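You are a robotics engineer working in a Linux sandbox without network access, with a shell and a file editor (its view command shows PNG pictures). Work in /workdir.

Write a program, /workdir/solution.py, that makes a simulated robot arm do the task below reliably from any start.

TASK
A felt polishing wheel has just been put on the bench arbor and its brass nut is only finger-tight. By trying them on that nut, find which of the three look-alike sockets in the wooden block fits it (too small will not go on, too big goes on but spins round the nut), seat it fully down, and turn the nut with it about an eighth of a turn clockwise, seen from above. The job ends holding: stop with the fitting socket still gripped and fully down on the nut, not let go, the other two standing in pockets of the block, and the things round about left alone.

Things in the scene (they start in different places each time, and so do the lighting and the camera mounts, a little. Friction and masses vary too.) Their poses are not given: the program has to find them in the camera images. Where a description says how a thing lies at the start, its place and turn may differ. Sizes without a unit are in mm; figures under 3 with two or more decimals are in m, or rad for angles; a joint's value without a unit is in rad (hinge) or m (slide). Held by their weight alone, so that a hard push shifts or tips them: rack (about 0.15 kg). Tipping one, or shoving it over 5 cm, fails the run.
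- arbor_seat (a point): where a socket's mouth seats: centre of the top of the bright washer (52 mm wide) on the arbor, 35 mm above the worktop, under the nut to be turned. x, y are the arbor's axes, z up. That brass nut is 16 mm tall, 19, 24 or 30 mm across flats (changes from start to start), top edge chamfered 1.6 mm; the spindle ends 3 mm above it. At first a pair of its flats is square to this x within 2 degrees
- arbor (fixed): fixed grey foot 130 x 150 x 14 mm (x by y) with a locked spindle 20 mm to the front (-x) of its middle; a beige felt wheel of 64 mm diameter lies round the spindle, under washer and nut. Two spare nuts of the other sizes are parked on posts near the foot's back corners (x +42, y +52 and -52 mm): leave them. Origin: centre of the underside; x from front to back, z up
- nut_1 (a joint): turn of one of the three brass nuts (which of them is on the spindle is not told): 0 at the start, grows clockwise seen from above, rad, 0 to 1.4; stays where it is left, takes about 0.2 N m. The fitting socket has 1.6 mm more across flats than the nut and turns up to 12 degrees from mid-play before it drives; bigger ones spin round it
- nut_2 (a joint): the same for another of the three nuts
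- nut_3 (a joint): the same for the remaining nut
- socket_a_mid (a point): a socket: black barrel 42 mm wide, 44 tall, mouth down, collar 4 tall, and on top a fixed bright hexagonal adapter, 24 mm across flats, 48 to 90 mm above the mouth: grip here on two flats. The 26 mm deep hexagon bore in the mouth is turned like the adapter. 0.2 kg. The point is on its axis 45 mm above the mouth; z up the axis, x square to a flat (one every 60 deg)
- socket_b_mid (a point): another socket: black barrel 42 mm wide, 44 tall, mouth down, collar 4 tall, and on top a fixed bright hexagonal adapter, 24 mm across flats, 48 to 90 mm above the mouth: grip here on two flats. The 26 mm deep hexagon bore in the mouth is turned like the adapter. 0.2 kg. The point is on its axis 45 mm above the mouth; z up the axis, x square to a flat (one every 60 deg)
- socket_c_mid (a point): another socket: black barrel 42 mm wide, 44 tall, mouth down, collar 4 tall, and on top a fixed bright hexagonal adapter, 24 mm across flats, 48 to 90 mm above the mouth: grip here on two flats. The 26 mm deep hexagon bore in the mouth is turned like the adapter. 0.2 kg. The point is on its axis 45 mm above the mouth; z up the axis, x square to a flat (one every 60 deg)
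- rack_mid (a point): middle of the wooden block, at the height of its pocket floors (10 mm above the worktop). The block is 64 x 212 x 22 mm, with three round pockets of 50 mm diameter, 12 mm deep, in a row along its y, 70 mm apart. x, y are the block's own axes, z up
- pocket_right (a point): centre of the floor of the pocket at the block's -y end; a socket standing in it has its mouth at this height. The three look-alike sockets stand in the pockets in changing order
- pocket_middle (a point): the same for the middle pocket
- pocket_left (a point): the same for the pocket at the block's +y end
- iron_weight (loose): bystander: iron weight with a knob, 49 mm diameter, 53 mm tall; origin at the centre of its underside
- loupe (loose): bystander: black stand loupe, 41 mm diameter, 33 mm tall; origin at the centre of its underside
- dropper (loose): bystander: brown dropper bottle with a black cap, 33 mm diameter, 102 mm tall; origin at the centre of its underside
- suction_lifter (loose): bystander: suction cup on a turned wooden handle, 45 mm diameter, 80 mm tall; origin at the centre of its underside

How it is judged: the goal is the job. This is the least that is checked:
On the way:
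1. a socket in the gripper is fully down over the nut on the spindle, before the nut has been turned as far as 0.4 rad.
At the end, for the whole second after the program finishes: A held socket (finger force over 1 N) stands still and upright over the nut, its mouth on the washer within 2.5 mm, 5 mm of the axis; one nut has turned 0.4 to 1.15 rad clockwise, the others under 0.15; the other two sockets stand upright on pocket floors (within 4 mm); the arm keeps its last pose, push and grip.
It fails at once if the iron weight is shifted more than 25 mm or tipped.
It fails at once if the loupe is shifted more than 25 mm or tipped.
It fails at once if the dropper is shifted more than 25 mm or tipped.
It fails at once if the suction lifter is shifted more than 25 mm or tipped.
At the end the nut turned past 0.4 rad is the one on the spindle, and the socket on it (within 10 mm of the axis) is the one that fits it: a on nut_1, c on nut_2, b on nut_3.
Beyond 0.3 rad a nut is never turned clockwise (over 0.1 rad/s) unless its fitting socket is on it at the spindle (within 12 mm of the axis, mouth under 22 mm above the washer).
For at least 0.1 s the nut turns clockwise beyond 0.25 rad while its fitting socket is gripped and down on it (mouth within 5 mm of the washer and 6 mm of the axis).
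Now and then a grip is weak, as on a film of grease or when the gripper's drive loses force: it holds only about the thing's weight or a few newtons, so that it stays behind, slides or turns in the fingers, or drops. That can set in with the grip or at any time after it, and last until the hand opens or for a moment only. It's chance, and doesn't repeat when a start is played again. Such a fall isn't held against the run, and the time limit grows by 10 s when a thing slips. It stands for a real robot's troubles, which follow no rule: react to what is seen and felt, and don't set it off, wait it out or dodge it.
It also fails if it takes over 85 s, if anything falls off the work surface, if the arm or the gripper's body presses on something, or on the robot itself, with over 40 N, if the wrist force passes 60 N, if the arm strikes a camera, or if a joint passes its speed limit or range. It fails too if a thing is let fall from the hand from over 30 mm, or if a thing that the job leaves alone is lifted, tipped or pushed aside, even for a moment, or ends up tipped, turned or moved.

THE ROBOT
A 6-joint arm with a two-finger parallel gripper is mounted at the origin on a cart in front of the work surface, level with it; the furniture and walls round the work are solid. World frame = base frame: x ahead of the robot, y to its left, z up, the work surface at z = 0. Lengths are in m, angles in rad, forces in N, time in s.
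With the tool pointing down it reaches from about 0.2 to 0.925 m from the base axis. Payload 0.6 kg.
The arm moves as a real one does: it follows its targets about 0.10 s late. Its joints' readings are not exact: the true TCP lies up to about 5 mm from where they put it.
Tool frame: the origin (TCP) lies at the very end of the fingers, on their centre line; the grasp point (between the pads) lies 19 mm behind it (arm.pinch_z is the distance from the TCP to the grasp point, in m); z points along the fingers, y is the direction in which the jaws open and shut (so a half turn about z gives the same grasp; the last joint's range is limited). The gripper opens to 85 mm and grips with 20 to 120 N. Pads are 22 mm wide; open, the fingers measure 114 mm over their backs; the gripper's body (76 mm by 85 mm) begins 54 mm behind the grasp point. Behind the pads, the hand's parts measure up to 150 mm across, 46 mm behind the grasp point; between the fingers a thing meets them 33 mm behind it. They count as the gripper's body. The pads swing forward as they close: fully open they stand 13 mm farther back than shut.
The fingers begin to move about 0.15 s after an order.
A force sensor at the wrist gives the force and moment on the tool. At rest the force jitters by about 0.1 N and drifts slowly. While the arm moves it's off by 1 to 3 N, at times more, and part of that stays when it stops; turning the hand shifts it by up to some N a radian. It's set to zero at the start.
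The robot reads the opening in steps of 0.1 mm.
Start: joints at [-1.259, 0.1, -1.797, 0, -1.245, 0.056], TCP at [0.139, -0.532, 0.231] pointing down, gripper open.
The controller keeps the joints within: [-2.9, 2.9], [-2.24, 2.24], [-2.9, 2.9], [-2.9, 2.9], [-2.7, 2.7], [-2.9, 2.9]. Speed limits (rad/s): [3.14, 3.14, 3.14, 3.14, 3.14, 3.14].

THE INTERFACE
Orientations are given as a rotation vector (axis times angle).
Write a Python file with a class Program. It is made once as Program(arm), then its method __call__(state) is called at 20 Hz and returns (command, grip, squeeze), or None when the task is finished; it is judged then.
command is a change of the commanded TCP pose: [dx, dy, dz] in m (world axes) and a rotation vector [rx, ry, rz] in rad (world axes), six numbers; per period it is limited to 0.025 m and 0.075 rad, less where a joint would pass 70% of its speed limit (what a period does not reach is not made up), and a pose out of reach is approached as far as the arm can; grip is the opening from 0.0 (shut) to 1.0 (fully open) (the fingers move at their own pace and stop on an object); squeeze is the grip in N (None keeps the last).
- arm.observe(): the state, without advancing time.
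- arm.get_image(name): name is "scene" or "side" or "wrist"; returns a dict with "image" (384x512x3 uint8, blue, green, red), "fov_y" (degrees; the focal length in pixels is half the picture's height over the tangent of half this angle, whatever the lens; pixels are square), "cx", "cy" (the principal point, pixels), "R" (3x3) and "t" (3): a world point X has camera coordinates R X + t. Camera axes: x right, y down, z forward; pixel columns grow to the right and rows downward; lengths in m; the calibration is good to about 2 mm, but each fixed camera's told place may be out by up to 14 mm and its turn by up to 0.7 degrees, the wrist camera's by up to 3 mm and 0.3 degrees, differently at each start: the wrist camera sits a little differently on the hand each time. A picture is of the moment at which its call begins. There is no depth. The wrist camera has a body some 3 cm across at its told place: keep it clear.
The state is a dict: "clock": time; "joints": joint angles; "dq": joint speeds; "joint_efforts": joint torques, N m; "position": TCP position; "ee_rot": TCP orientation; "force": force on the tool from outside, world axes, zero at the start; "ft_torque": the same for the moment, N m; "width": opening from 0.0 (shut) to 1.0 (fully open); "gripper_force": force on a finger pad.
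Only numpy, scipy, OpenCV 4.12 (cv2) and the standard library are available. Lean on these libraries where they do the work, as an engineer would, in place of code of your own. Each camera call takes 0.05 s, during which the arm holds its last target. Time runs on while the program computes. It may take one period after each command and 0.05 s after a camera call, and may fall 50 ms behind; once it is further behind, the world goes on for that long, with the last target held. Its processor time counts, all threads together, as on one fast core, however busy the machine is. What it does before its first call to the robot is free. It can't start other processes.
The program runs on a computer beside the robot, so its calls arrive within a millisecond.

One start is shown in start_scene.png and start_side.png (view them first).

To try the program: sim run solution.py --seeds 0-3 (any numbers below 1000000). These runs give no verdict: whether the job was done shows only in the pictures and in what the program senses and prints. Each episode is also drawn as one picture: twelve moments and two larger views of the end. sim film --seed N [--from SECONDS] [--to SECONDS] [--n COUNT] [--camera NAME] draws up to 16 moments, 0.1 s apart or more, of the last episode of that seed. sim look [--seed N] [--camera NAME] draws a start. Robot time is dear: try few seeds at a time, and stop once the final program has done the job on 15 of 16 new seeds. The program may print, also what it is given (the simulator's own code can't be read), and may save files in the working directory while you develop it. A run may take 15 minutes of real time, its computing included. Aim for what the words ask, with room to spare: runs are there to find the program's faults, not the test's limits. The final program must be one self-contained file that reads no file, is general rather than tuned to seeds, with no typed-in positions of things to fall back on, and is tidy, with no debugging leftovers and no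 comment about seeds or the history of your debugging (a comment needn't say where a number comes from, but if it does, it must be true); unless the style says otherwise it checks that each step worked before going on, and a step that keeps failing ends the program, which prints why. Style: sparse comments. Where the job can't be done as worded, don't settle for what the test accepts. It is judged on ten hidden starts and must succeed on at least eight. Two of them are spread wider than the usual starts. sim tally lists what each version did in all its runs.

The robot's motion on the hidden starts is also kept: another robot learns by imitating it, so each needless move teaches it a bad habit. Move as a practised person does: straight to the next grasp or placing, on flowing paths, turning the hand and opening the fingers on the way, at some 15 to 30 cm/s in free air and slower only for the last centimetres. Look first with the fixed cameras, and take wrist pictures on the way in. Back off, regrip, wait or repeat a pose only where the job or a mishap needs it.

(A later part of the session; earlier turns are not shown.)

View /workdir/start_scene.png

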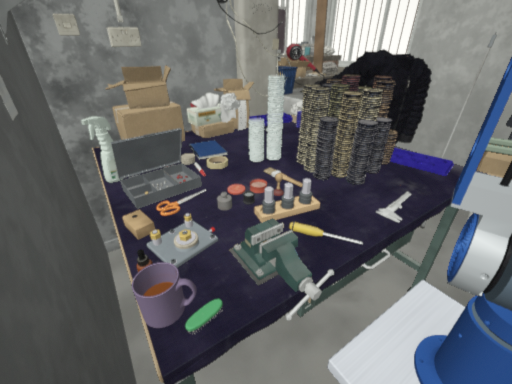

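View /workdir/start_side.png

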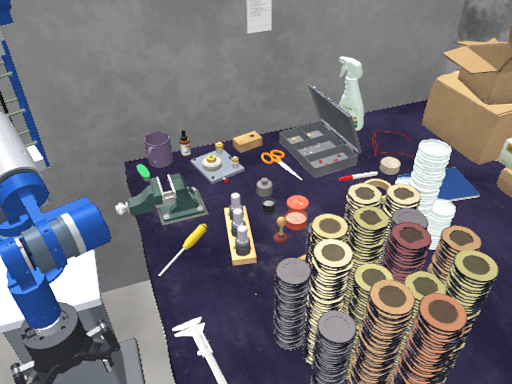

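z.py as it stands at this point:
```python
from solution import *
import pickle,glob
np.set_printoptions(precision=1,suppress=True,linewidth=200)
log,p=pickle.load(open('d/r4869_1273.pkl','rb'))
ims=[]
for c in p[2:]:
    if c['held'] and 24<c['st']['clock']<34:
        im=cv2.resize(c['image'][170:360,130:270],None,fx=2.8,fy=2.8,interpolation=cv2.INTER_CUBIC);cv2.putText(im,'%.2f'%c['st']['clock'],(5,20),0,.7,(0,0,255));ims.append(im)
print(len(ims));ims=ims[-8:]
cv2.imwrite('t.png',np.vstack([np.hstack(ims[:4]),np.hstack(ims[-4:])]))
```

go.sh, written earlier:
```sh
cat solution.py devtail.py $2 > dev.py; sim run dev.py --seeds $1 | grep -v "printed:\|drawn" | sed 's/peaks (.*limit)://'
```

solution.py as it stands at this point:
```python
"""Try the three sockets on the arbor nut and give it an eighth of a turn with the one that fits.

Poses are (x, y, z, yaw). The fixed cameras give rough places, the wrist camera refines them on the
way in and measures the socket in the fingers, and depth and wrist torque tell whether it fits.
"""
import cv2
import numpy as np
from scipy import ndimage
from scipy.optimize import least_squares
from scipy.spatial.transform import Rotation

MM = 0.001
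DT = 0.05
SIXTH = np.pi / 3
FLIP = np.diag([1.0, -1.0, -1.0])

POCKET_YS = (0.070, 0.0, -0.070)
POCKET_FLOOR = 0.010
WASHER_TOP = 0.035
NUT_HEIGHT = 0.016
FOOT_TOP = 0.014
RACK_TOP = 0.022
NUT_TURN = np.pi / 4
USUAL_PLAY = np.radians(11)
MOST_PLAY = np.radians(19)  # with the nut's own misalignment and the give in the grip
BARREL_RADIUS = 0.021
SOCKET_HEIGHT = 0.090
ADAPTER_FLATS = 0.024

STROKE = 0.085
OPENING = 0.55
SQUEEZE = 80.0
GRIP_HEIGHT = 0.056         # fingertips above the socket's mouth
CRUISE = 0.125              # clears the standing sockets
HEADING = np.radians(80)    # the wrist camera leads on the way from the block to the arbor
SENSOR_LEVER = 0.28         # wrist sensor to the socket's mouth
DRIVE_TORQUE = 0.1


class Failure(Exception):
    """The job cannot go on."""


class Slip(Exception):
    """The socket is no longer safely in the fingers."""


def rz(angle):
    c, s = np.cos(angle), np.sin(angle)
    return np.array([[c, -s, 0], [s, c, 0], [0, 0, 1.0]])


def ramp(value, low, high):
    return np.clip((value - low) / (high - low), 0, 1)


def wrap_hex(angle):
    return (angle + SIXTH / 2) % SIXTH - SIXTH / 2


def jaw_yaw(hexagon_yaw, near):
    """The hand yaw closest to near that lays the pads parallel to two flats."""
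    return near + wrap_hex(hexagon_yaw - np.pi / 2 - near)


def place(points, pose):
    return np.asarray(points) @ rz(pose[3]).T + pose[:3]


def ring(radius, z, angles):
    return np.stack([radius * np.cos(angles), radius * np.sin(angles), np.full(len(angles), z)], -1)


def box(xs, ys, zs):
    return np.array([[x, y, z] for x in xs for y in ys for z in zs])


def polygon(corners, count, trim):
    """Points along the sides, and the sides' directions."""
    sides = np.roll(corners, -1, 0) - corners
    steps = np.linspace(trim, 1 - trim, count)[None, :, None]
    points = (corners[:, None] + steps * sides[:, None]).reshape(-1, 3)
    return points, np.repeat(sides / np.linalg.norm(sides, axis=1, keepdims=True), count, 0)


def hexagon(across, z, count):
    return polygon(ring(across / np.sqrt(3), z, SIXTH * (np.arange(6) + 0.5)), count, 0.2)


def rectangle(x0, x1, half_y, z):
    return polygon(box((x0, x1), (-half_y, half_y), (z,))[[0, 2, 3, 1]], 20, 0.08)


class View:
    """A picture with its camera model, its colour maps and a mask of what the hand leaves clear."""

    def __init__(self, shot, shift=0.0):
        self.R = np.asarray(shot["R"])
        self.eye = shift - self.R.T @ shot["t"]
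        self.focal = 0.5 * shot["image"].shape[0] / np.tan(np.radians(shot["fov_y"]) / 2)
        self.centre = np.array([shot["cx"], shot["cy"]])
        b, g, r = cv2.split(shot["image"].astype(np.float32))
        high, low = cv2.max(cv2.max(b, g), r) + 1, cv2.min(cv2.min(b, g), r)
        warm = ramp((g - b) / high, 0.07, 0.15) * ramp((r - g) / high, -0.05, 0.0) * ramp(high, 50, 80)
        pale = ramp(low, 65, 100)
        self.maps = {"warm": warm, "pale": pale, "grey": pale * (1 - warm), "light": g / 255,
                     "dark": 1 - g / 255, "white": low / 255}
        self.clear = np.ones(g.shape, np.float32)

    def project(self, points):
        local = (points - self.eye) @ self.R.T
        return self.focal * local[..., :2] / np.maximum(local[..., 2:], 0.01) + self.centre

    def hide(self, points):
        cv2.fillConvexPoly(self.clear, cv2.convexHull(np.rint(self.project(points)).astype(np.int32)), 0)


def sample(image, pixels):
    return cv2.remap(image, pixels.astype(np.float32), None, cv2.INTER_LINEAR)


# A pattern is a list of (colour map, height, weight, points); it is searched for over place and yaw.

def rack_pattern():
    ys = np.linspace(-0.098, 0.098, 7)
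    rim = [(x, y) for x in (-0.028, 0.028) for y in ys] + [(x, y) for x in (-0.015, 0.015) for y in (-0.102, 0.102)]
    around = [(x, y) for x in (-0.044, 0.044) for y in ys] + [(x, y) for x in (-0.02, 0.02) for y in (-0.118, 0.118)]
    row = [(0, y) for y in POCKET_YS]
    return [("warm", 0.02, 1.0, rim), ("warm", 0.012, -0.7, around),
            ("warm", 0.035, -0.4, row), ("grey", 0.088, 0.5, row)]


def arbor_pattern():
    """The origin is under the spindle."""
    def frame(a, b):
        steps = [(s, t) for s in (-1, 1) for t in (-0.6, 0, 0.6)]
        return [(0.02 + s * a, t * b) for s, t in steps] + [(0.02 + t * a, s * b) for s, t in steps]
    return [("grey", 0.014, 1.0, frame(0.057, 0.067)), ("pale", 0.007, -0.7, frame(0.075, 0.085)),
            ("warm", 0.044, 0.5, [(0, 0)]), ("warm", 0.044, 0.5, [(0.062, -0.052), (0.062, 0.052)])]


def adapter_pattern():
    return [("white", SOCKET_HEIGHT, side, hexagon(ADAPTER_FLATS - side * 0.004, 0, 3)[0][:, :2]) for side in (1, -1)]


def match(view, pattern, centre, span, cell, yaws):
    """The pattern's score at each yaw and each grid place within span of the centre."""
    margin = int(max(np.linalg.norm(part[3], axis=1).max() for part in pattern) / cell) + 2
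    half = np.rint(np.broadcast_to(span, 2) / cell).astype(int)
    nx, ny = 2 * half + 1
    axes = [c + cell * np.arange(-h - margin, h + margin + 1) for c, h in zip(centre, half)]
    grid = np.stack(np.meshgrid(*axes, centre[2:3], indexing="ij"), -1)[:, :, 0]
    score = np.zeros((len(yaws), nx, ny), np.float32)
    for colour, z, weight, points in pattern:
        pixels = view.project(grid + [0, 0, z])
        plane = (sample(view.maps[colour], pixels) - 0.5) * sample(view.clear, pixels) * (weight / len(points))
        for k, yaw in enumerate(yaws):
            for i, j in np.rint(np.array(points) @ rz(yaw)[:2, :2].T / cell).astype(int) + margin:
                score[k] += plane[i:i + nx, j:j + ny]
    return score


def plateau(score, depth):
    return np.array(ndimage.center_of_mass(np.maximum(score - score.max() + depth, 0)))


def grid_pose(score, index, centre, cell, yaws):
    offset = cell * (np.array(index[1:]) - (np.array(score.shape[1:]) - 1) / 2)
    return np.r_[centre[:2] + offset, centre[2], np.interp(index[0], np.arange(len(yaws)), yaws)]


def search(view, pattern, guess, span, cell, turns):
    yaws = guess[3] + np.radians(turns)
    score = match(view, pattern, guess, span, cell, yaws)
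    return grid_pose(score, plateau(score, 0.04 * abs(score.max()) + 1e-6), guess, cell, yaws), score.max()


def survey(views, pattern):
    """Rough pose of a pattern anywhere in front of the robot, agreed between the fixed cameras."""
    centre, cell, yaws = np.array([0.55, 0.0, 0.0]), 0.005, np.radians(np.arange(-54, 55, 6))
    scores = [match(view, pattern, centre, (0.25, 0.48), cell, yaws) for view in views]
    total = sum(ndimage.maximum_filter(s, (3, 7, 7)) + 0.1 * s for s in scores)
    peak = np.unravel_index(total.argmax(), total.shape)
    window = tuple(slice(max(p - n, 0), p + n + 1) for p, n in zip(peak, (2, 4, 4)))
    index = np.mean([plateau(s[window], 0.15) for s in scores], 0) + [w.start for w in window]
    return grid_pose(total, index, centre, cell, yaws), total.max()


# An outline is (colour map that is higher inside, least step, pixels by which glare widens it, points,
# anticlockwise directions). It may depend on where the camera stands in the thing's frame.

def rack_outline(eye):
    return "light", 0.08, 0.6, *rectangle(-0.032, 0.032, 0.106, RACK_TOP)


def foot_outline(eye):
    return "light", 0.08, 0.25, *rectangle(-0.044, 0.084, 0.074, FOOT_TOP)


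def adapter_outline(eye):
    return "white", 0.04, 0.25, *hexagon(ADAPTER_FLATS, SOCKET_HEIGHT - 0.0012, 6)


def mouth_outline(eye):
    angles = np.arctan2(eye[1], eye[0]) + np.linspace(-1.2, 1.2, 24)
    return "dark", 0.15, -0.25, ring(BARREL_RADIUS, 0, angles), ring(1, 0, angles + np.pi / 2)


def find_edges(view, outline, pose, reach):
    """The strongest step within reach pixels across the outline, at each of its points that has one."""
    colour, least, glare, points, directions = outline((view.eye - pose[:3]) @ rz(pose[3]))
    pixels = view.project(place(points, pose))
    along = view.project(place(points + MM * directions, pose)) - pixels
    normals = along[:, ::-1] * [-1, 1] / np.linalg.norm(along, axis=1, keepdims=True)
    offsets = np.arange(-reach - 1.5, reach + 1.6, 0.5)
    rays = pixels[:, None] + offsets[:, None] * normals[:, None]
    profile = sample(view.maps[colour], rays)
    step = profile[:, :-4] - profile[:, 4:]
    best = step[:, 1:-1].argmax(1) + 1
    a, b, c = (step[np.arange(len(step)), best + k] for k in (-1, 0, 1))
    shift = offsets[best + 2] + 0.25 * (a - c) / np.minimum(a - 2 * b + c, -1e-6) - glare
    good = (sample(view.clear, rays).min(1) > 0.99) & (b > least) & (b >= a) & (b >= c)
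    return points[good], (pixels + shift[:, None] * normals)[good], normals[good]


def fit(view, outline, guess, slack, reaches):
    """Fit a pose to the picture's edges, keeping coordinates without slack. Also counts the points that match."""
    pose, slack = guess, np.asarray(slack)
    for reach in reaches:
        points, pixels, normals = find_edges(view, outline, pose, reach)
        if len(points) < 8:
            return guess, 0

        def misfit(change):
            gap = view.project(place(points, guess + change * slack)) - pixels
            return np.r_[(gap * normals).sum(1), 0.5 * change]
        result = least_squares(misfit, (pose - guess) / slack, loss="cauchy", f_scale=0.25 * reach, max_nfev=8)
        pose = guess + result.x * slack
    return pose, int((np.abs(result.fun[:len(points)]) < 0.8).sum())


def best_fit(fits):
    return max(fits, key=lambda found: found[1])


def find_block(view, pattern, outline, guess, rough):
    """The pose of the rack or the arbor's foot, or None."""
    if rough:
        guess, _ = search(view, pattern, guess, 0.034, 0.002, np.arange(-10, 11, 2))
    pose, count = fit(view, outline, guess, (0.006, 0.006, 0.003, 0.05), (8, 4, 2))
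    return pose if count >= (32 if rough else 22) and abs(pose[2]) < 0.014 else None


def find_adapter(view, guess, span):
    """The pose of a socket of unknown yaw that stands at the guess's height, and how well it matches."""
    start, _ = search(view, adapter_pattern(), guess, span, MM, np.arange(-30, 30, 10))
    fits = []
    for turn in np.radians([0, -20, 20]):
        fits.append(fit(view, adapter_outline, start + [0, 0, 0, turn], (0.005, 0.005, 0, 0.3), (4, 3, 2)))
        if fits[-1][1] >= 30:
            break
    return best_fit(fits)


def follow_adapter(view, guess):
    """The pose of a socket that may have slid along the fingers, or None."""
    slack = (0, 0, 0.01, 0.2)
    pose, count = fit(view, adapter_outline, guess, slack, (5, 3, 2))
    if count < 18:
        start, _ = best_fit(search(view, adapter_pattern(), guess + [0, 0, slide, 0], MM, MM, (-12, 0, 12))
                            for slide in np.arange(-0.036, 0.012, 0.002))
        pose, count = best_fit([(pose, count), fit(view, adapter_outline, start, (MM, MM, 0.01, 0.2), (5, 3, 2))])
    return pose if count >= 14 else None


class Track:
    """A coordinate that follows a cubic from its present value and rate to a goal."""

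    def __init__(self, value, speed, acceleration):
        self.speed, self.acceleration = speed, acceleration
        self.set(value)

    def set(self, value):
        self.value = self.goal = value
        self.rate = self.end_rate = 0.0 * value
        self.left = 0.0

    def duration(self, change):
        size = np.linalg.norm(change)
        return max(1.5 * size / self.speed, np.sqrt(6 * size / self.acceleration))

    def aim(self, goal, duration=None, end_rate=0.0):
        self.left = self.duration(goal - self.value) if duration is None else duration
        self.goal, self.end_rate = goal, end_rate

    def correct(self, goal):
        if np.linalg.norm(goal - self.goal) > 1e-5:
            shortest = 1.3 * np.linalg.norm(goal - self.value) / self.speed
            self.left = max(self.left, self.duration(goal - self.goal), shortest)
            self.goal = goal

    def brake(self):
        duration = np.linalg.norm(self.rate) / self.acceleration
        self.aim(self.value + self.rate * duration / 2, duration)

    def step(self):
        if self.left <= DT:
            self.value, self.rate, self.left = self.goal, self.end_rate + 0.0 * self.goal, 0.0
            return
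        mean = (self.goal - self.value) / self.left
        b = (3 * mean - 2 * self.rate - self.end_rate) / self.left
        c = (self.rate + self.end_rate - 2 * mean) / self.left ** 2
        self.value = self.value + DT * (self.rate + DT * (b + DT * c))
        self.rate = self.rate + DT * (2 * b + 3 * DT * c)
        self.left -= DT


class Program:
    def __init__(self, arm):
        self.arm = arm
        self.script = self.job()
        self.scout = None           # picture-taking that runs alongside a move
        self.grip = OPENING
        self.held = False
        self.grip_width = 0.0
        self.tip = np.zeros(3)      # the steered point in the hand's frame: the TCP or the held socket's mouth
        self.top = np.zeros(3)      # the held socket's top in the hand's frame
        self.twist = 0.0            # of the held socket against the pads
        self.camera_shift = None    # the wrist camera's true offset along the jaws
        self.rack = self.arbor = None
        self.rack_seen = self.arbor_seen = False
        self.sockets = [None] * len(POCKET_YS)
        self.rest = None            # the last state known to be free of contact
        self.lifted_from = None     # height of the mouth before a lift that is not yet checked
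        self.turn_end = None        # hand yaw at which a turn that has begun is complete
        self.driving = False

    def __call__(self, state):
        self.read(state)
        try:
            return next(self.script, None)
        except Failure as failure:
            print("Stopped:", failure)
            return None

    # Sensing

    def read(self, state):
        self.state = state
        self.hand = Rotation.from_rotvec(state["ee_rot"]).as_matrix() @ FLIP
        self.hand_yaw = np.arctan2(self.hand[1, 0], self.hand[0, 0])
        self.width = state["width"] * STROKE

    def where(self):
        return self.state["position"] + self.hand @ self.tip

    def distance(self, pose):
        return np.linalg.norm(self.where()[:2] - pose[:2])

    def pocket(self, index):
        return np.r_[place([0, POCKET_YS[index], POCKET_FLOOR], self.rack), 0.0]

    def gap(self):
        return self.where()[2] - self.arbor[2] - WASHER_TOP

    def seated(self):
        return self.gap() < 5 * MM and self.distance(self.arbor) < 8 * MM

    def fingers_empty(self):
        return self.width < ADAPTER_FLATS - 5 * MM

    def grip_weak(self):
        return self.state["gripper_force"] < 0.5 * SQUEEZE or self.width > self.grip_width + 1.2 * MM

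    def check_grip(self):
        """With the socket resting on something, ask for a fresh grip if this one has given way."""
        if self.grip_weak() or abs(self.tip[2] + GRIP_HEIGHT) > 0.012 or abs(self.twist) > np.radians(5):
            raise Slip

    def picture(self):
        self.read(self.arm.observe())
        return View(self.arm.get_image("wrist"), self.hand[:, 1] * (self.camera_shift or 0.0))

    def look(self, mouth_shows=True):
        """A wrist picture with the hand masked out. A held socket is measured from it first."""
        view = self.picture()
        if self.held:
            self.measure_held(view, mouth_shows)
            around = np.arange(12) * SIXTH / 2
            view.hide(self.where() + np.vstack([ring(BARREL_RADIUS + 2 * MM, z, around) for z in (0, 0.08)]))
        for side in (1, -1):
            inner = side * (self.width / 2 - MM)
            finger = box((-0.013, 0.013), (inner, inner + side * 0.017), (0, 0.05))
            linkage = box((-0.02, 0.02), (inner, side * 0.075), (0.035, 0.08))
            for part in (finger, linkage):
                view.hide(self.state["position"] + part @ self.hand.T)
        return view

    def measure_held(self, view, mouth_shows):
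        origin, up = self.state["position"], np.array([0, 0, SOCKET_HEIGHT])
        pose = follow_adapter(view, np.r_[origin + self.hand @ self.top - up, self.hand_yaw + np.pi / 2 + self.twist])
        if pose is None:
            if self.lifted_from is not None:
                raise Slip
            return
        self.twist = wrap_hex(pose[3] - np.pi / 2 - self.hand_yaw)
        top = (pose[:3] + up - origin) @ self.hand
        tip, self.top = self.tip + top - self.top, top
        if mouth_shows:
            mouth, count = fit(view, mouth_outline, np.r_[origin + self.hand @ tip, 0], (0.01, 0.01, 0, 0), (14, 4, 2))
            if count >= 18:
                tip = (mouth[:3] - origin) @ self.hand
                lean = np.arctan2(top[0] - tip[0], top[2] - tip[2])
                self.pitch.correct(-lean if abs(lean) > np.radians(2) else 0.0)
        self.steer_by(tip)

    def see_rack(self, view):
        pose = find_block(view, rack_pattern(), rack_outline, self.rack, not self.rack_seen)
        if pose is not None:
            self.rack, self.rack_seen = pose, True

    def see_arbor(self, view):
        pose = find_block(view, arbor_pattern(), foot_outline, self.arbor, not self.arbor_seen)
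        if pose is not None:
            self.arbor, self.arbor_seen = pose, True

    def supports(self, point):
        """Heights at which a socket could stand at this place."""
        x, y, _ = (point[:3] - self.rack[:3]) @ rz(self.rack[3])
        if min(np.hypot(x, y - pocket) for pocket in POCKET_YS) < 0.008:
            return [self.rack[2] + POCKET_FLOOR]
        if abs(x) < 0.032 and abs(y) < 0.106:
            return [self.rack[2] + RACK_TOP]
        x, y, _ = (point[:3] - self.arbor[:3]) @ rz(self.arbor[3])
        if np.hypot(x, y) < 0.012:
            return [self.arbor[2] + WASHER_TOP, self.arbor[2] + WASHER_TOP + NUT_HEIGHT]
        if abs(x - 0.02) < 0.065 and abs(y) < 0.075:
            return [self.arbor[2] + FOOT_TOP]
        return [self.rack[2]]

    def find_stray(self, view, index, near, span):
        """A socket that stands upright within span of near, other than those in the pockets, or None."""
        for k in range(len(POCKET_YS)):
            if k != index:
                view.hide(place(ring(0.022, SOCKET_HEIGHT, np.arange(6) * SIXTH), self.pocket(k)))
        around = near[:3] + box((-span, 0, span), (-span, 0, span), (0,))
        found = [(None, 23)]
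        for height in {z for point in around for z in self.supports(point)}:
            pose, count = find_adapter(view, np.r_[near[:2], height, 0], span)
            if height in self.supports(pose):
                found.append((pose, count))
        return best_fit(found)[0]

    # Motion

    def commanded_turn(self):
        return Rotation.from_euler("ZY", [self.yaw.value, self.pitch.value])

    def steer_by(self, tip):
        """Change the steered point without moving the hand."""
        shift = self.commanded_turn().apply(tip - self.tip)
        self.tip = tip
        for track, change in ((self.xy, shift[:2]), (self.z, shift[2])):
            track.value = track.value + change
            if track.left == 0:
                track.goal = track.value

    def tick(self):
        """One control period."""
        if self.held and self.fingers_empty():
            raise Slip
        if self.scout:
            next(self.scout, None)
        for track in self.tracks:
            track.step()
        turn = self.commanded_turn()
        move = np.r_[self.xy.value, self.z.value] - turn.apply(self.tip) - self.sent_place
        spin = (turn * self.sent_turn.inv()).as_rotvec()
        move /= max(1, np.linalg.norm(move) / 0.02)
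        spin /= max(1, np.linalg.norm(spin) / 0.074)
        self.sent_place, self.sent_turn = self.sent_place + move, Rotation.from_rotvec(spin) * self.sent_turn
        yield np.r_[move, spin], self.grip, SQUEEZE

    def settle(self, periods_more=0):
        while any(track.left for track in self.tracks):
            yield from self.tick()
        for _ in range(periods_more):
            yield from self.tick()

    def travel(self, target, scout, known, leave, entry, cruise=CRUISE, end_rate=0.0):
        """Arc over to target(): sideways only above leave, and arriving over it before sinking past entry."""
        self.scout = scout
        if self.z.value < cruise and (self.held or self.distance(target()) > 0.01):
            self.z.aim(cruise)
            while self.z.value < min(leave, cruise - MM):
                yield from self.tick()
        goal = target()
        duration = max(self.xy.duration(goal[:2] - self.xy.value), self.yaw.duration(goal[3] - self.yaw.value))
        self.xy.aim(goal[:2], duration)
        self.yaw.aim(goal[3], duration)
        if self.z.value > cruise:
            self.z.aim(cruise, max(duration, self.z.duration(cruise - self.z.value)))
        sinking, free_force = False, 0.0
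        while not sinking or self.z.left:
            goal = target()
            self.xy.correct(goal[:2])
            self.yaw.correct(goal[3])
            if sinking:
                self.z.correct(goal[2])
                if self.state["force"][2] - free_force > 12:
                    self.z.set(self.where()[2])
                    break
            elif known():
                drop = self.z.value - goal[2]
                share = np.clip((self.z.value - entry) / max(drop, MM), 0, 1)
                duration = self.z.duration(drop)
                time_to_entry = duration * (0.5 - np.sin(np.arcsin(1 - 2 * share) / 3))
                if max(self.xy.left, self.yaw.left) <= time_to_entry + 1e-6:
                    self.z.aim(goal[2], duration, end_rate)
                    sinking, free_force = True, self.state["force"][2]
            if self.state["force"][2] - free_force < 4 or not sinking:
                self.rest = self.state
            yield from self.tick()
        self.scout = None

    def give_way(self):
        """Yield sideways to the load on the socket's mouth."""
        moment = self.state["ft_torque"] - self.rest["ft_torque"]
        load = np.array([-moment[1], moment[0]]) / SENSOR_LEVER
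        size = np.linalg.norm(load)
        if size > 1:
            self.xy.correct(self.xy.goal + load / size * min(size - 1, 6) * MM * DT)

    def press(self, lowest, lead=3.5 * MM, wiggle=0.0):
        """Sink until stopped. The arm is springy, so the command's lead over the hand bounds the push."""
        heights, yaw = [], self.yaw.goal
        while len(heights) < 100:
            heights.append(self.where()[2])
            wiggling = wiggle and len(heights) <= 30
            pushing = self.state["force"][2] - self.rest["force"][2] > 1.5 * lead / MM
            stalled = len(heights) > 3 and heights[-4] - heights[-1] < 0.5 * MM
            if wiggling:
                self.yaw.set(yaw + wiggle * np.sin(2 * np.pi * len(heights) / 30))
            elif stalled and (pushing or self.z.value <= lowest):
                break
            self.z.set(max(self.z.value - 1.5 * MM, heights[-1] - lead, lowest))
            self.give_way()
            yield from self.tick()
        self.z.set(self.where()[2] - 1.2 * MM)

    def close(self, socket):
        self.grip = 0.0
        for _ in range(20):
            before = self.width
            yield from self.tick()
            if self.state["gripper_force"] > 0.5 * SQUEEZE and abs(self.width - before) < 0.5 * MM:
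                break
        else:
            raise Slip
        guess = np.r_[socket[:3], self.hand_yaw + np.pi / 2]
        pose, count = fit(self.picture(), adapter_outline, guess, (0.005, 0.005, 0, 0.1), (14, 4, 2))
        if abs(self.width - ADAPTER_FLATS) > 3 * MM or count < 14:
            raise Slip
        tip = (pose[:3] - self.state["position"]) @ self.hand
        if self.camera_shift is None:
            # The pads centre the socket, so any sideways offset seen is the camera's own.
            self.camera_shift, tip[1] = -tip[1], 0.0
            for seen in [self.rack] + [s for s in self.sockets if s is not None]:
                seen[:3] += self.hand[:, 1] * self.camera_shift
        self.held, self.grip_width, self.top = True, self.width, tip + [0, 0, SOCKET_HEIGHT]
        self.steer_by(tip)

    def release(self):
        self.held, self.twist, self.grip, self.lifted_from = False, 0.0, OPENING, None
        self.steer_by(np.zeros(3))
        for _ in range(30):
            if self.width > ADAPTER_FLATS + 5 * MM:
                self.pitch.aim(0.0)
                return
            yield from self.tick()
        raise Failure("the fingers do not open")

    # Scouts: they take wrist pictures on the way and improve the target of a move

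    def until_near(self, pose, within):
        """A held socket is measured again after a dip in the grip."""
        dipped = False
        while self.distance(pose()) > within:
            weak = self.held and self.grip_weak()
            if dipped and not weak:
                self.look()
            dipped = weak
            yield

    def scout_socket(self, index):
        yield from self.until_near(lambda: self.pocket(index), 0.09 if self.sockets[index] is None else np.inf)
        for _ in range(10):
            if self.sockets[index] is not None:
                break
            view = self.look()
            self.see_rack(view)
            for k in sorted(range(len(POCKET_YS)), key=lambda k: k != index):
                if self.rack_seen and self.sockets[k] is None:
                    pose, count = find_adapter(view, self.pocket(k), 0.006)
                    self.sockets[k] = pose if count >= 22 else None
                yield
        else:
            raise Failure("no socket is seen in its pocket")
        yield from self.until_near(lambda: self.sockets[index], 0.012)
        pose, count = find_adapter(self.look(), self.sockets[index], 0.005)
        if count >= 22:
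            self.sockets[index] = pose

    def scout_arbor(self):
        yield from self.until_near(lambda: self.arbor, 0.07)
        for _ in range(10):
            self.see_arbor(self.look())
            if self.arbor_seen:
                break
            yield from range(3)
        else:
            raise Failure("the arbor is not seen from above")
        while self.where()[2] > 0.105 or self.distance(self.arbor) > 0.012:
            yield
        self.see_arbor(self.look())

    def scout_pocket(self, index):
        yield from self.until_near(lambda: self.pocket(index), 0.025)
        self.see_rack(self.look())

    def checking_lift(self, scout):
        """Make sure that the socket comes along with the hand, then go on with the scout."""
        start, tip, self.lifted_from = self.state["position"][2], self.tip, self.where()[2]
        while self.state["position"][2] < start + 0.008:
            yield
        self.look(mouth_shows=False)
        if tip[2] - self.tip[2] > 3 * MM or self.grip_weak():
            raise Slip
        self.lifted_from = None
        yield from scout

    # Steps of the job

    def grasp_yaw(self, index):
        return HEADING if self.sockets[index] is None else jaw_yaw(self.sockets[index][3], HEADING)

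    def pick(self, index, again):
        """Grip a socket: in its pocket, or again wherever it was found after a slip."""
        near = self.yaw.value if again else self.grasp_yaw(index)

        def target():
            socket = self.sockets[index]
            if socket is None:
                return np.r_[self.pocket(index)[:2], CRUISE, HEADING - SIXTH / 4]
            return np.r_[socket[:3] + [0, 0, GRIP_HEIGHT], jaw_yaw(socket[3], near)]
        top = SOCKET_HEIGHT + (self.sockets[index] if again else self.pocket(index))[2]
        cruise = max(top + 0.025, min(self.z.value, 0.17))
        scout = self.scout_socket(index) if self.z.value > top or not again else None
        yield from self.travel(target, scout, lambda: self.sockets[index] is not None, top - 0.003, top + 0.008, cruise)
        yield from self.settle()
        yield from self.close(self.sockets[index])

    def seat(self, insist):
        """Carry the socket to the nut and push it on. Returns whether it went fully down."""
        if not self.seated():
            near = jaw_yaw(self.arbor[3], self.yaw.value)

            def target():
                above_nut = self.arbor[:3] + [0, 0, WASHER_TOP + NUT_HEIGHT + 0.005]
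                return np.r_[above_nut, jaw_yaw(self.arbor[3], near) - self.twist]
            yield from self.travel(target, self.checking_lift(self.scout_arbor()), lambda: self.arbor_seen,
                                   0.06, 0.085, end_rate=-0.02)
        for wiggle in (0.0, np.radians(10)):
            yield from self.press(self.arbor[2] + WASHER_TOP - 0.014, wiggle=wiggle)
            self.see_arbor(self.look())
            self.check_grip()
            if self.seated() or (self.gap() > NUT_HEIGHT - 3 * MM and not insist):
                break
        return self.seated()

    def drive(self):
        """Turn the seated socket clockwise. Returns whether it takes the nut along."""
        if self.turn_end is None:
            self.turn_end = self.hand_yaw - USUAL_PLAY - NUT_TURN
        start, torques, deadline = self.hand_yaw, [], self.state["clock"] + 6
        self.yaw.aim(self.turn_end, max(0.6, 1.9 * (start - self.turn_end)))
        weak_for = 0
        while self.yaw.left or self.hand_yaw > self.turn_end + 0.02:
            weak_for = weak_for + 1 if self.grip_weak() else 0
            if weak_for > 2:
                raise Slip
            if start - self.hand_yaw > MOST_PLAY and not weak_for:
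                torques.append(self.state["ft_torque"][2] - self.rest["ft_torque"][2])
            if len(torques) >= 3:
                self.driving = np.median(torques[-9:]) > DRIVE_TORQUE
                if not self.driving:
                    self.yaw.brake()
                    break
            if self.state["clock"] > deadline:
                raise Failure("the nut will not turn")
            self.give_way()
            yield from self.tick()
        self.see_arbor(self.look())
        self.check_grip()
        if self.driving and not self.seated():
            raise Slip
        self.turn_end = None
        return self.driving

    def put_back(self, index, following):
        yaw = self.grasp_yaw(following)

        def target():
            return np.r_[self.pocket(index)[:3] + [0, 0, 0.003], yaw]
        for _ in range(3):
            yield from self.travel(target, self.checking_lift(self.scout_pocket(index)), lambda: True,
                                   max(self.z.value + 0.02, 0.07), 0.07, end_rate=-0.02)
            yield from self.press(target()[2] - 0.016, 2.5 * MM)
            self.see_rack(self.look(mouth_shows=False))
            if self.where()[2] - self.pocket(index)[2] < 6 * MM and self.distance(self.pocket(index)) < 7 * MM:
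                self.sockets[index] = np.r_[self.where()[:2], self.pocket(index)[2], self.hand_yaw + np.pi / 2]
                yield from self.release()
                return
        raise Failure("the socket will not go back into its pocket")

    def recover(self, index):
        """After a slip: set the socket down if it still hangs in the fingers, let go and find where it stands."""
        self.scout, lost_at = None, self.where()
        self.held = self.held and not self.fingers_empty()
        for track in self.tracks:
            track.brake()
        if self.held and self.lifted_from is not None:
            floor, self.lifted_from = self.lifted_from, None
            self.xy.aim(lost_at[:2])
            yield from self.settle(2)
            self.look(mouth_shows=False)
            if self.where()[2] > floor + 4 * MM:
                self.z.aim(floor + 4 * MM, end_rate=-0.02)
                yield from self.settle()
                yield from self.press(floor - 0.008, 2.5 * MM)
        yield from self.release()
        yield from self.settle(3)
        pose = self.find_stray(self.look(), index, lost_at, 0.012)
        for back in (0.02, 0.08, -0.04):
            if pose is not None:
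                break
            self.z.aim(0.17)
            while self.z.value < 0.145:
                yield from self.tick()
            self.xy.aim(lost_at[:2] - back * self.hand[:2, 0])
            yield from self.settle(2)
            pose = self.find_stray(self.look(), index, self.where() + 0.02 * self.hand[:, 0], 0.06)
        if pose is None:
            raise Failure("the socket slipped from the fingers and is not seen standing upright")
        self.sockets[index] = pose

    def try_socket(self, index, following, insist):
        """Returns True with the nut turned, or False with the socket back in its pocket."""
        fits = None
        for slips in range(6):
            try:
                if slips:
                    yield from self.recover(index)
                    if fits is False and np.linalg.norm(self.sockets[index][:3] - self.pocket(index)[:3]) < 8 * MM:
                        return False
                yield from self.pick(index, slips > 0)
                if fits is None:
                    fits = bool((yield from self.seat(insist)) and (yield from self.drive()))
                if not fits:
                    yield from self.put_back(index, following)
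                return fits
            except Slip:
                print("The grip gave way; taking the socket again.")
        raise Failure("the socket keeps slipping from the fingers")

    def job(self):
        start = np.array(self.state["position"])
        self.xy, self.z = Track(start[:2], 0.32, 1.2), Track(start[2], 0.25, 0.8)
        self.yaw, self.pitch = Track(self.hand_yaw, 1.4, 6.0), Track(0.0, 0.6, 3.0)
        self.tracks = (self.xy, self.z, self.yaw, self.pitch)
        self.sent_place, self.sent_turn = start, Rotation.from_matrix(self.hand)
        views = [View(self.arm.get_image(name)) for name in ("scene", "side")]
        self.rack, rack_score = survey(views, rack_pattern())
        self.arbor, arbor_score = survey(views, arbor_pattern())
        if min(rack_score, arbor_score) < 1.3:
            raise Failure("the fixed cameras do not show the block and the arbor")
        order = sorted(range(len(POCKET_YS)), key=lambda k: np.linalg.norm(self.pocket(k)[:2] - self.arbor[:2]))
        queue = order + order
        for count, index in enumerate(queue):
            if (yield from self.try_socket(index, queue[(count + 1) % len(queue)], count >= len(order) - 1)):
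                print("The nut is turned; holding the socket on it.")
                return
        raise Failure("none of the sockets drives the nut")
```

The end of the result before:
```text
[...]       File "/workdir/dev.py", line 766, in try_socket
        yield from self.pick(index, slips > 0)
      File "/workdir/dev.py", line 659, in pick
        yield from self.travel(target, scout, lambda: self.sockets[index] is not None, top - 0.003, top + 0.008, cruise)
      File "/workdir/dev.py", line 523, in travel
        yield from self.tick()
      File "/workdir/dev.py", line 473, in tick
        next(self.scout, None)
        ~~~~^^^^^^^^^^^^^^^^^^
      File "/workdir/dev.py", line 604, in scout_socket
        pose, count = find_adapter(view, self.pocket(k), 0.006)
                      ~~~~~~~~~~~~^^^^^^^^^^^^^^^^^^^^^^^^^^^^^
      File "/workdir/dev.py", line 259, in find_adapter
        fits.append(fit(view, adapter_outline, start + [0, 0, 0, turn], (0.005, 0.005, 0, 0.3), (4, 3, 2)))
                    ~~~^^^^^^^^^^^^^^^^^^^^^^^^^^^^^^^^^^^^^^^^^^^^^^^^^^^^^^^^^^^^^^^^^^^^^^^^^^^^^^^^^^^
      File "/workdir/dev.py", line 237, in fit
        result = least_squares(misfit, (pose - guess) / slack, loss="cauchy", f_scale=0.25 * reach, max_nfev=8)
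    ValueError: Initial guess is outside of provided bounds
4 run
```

```bash
cd /workdir; python3 - <<'E'
s=open('solution.py').read()
def rep(a,b):
    global s
    assert s.count(a)==1,(s.count(a),a); s=s.replace(a,b)
rep("pose, slack = guess, np.asarray(slack)","pose, slack, start = guess, np.asarray(slack), np.zeros(4)")
rep("least_squares(misfit, (pose - guess) / slack,","least_squares(misfit, start,")
rep("        pose = guess + result.x * slack\n","        pose, start = guess + result.x * slack, result.x\n")
rep("""            elif known():
""","""            elif known():
                if self.held:
                    self.z.correct(cruise)
""")
open('solution.py','w').write(s)
E
cat > z.py <<'E'
from solution import *
import pickle
np.set_printoptions(precision=1,suppress=True,linewidth=200)
U=np.array([1e3,1e3,1e3,57.3])
log,p=pickle.load(open('d/e5821.pkl','rb'))
v=View(p[0]); r=find_block(v,rack_pattern(),rack_outline,np.array([.58,-.08,0,-.1]),True);print(r*U)
q,n=find_adapter(v,np.r_[place([0,.07,.01],r),0],.006);print(q*U,n)
v=View(p[2]);q[3]=p[2]['st'].get('cmd',log[110]['cmd'])[3]+np.pi/2
q,n=fit(v,adapter_outline,q,(.005,.005,0,.1),(14,4,2));print(q*U,n)
q0=q-np.r_[p[2]['st']['position'],0]
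print((follow_adapter(View(p[3]),q0+np.r_[p[3]['st']['position'],0])-np.r_[p[3]['st']['position'],0])*U,q0*U)
print((follow_adapter(View(p[3]),q0+np.r_[p[3]['st']['position'],0]+[0,0,.02,0])-np.r_[p[3]['st']['position'],0])*U,q0*U)
E
python3 z.py && sh go.sh 0-3
```

```text
[580.5 -81.4  -1.4  -6.4]
[588.8 -13.    8.6   6.4] 34
[588.8  -9.9   8.6 126.4] 26
[ -0.5   2.9 -56.9 126.2] [ -0.5   2.9 -56.8 126.4]
[ -1.4   2.7 -58.1 125.8] [ -0.5   2.9 -56.8 126.4]
seed 0: ran (22.35 s, 0.05 s of it while the program computed)
   {'wrist_N': 13.03, 'joint_speed': 0.33}
    tag 4869_1273
    3.80 closed [ 516.5 -174.9    7.4] [ -0.3   0.  -56.7] yaw 87 w 22.6 [True, True, True] cam -0.0
    7.60 seat True gap -0.7 off [ 1. -0.] [584.6 132.2  -2.2 -16.8] tip [ -0.8   0.7 -56.8] lean 0.3
    8.60 drive False 0.44 gap -0.7 [0, 1, 1, 1, 1, 0, 0]
    11.75 release [ 515.1 -175.2    7.3] [ 0.3 -0.5 -1.6]
    13.95 closed [ 498.7 -240.8    7.4] [ -0.2  -0.1 -56.1] yaw 55 w 22.6 [True, True, True] cam -0.0
    19.05  held [ -1.5   0.7 -46.7] twist 0.1 pitch 0.0
    19.05 seat True gap 0.5 off [ 0.2 -0.9] [584.7 132.2  -2.5 -16.9] tip [ -1.5   0.7 -46.7] lean 0.6
    21.00 drive True 0.97 gap 0.4 [0, 1, 2, 1, 2, 18, 22, 21, 21, 20, 20, 19, 18]
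    The nut is turned; holding the socket on it.
seed 1: ran (11.46 s, 0.06 s of it while the program computed)
   {'wrist_N': 15.3, 'joint_speed': 0.38}
    tag 5821_2431
    4.56 closed [589.  -15.4   7. ] [ -1.4   0.  -56.8] yaw 97 w 22.6 [True, True, True] cam -3.1
    8.16 seat True gap -0.3 off [ 0.3 -0.4] [539.5 249.2  -2.8  15.3] tip [ -1.9   0.7 -56.7] lean 0.3
    10.11 drive True 0.97 gap -0.3 [-3, 1, 2, 4, 24, 25, 24, 25, 25, 25, 25, 25, 25]
    The nut is turned; holding the socket on it.
seed 2: ran (27.05 s)
   {'wrist_N': 20.25, 'joint_speed': 0.29}
    tag 5533_1977
    4.30 closed [558.4 -35.    6.4] [ -3.3   0.  -56.8] yaw 76 w 22.6 [True, True, True] cam -0.6
    7.10 seat False gap 15.0 off [ 0.8 -0.3] [543.5 180.6  -3.4 -14.4] tip [ -4.3   0.3 -57. ] lean 0.6
    9.70 release [561.6 -30.8   6.2] [ 0.9 -1.6 -0.9]
    11.95 closed [ 557.5 -103.1    7.1] [  0.3  -0.4 -56.2] yaw 94 w 22.6 [True, True, True] cam -0.6
    14.80 seat False gap 16.3 off [1.1 0.1] [543.4 180.5  -3.6 -14.4] tip [ -0.9   0.3 -56.2] lean 0.7
    17.65 release [ 555.3 -103.8    7.2] [ 1.1 -0.8 -0. ]
    19.85 closed [ 549.9 -171.     7.1] [  0.2  -0.2 -56.1] yaw 63 w 22.6 [True, True, True] cam -0.6
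    23.75 seat True gap 0.1 off [-0.2 -0.6] [543.4 180.5  -3.5 -14.5] tip [ -0.9   0.4 -56.4] lean 0.7
    25.70 drive True 0.97 gap 0.7 [1, 5, 4, 6, 23, 23, 22, 22, 23, 23, 22, 22, 22]
    The nut is turned; holding the socket on it.
seed 3: ran (20.25 s)
   {'wrist_N': 17.18, 'joint_speed': 0.38}
    tag 5721_2145
    4.15 closed [ 589.7 -117.8    8. ] [ -1.    0.  -56.7] yaw 98 w 22.6 [True, True, False] cam -0.8
    7.40 seat False gap 14.6 off [ 0.3 -1.2] [550.4 220.1  -2.1   2.6] tip [ -2.    0.9 -56.8] lean 0.6
    10.55 release [ 588.  -117.4    8. ] [ 0.4 -0.3 -0.9]
    12.80 closed [ 571.2 -184.9    8. ] [ -0.3  -0.1 -56.1] yaw 108 w 22.6 [True, True, False] cam -0.8
    16.95 seat True gap -0.2 off [ 0.1 -0.6] [550.4 220.1  -2.    2.6] tip [ -1.    0.7 -56.1] lean 0.4
    18.90 drive True 0.97 gap -0.2 [0, 3, 4, 6, 23, 23, 23, 24, 23, 23, 22, 23, 22]
    The nut is turned; holding the socket on it.
4 run
```

```bash
cd /workdir; ls -t pics | head -4; cat > z.py <<'E'
from solution import *
import pickle,glob,sys
np.set_printoptions(precision=1,suppress=True,linewidth=200)
U=np.array([1e3,1e3,1e3,57.3])
log,p=pickle.load(open('d/r5533_1977.pkl','rb'))
r=np.array([.5546,-.0994,-.002,-.083]);ims=[]
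for c in p[2:]:
    P=c['st']['position']
    if P[1]<0.03:
        v=View(c);q,n=fit(v,rack_outline,r,(.006,.006,.003,.05),(8,4,2));R=Rotation.from_rotvec(c['st']['ee_rot']).as_matrix()
        print('%.2f'%c['st']['clock'],P*1e3,'%.0f'%np.degrees(np.arctan2(R[1,0],R[0,0])),q*U,n,[(find_adapter(v,np.r_[place([0,y,.01],q),0],.006)) [0]*U for y in(.07,)],find_adapter(v,np.r_[place([0,.07,.01],q),0],.006)[1])
        im=c['image'].copy()
        for u in v.project(place(rack_outline(0)[3],q)): cv2.circle(im,tuple(u.round().astype(int)),1,(0,0,255),-1)
        ims.append(im)
ims=[ims[i] for i in (1,3,4,6,7,9,11,12,13)]
cv2.imwrite('t.png',np.vstack([np.hstack(ims[i:i+3]) for i in (0,3,6)]))
E
python3 z.py; cp pics/$(ls -t pics | grep _2.png | head -1) f.png
```

View /workdir/t.png

View /workdir/f.png

```text
film_33_3.png
film_33_2.png
film_33_1.png
film_33_0.png
2.60 [503.  -82.6 178.6] 47 [ 554.4 -102.    -2.8   -4.6] 68 [array([558.8, -33.2,   7.2, -14.9])] 19
2.80 [522.5 -58.6 175.6] 54 [ 554.2 -102.6   -3.    -4.6] 68 [array([558.9, -31.7,   7. , -14.3])] 26
3.15 [550.9 -35.2 162.9] 66 [ 554.4 -102.    -3.2   -4.6] 57 [array([558.7, -33.6,   6.8, -11.6])] 25
4.30 [559.2 -31.8  63.2] 76 [553.9 -99.9  -2.6  -4.7] 35 [array([558.3, -34.3,   7.4, -16. ])] 24
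4.65 [557.  -31.7  76.8] 76 [ 553.9 -100.1   -2.2   -4.7] 35 [array([551.9, -37.1,   7.8, -38.6])] 9
8.45 [560.7 -12.4 163.6] 90 [555.  -99.2   1.7  -4.3] 36 [array([555.4, -35.7,  11.7, -10.9])] 13
9.70 [561.6 -26.9  63.1] 92 [554.5 -99.   -2.7  -4.7] 35 [array([561.4, -29.5,   7.3,   0.4])] 24
10.95 [557.7 -90.4 121.2] 91 [ 554.6 -103.7   -3.2   -4.7] 67 [array([563.5, -29.3,   6.8,   0.8])] 19
11.95 [ 557.1 -103.5   63.3] 94 [ 554.5 -103.2   -2.7   -4.8] 48 [array([561.9, -29.8,   7.3,   0.3])] 32
12.25 [ 555.2 -103.2   71.7] 94 [ 554.6 -103.2   -2.4   -4.7] 48 [array([562.3, -29.2,   7.6,  10.8])] 13
16.40 [555.8 -81.6 169.4] 63 [ 554.1 -103.6   -3.2   -4.8] 58 [array([561.5, -30.2,   6.8,  -1.3])] 21
17.65 [ 555.6 -103.4   63.2] 62 [ 553.6 -102.7   -2.9   -4.7] 44 [array([561.1, -29.4,   7.1,  -0.3])] 36
18.90 [ 550.6 -163.4  117.9] 62 [ 554.2 -103.1   -3.6   -4.8] 43 [array([554. , -31.3,   6.4,   0. ])] 0
19.85 [ 549.7 -171.1   63.2] 63 [ 554.  -102.5   -3.    -4.7] 30 [array([559.8, -32.8,   7. ,  -5. ])] 0
20.15 [ 548.1 -170.6   71.8] 63 [ 554.1 -102.6   -2.7   -4.7] 31 [array([559.9, -32.8,   7.3,  -5. ])] 0
```

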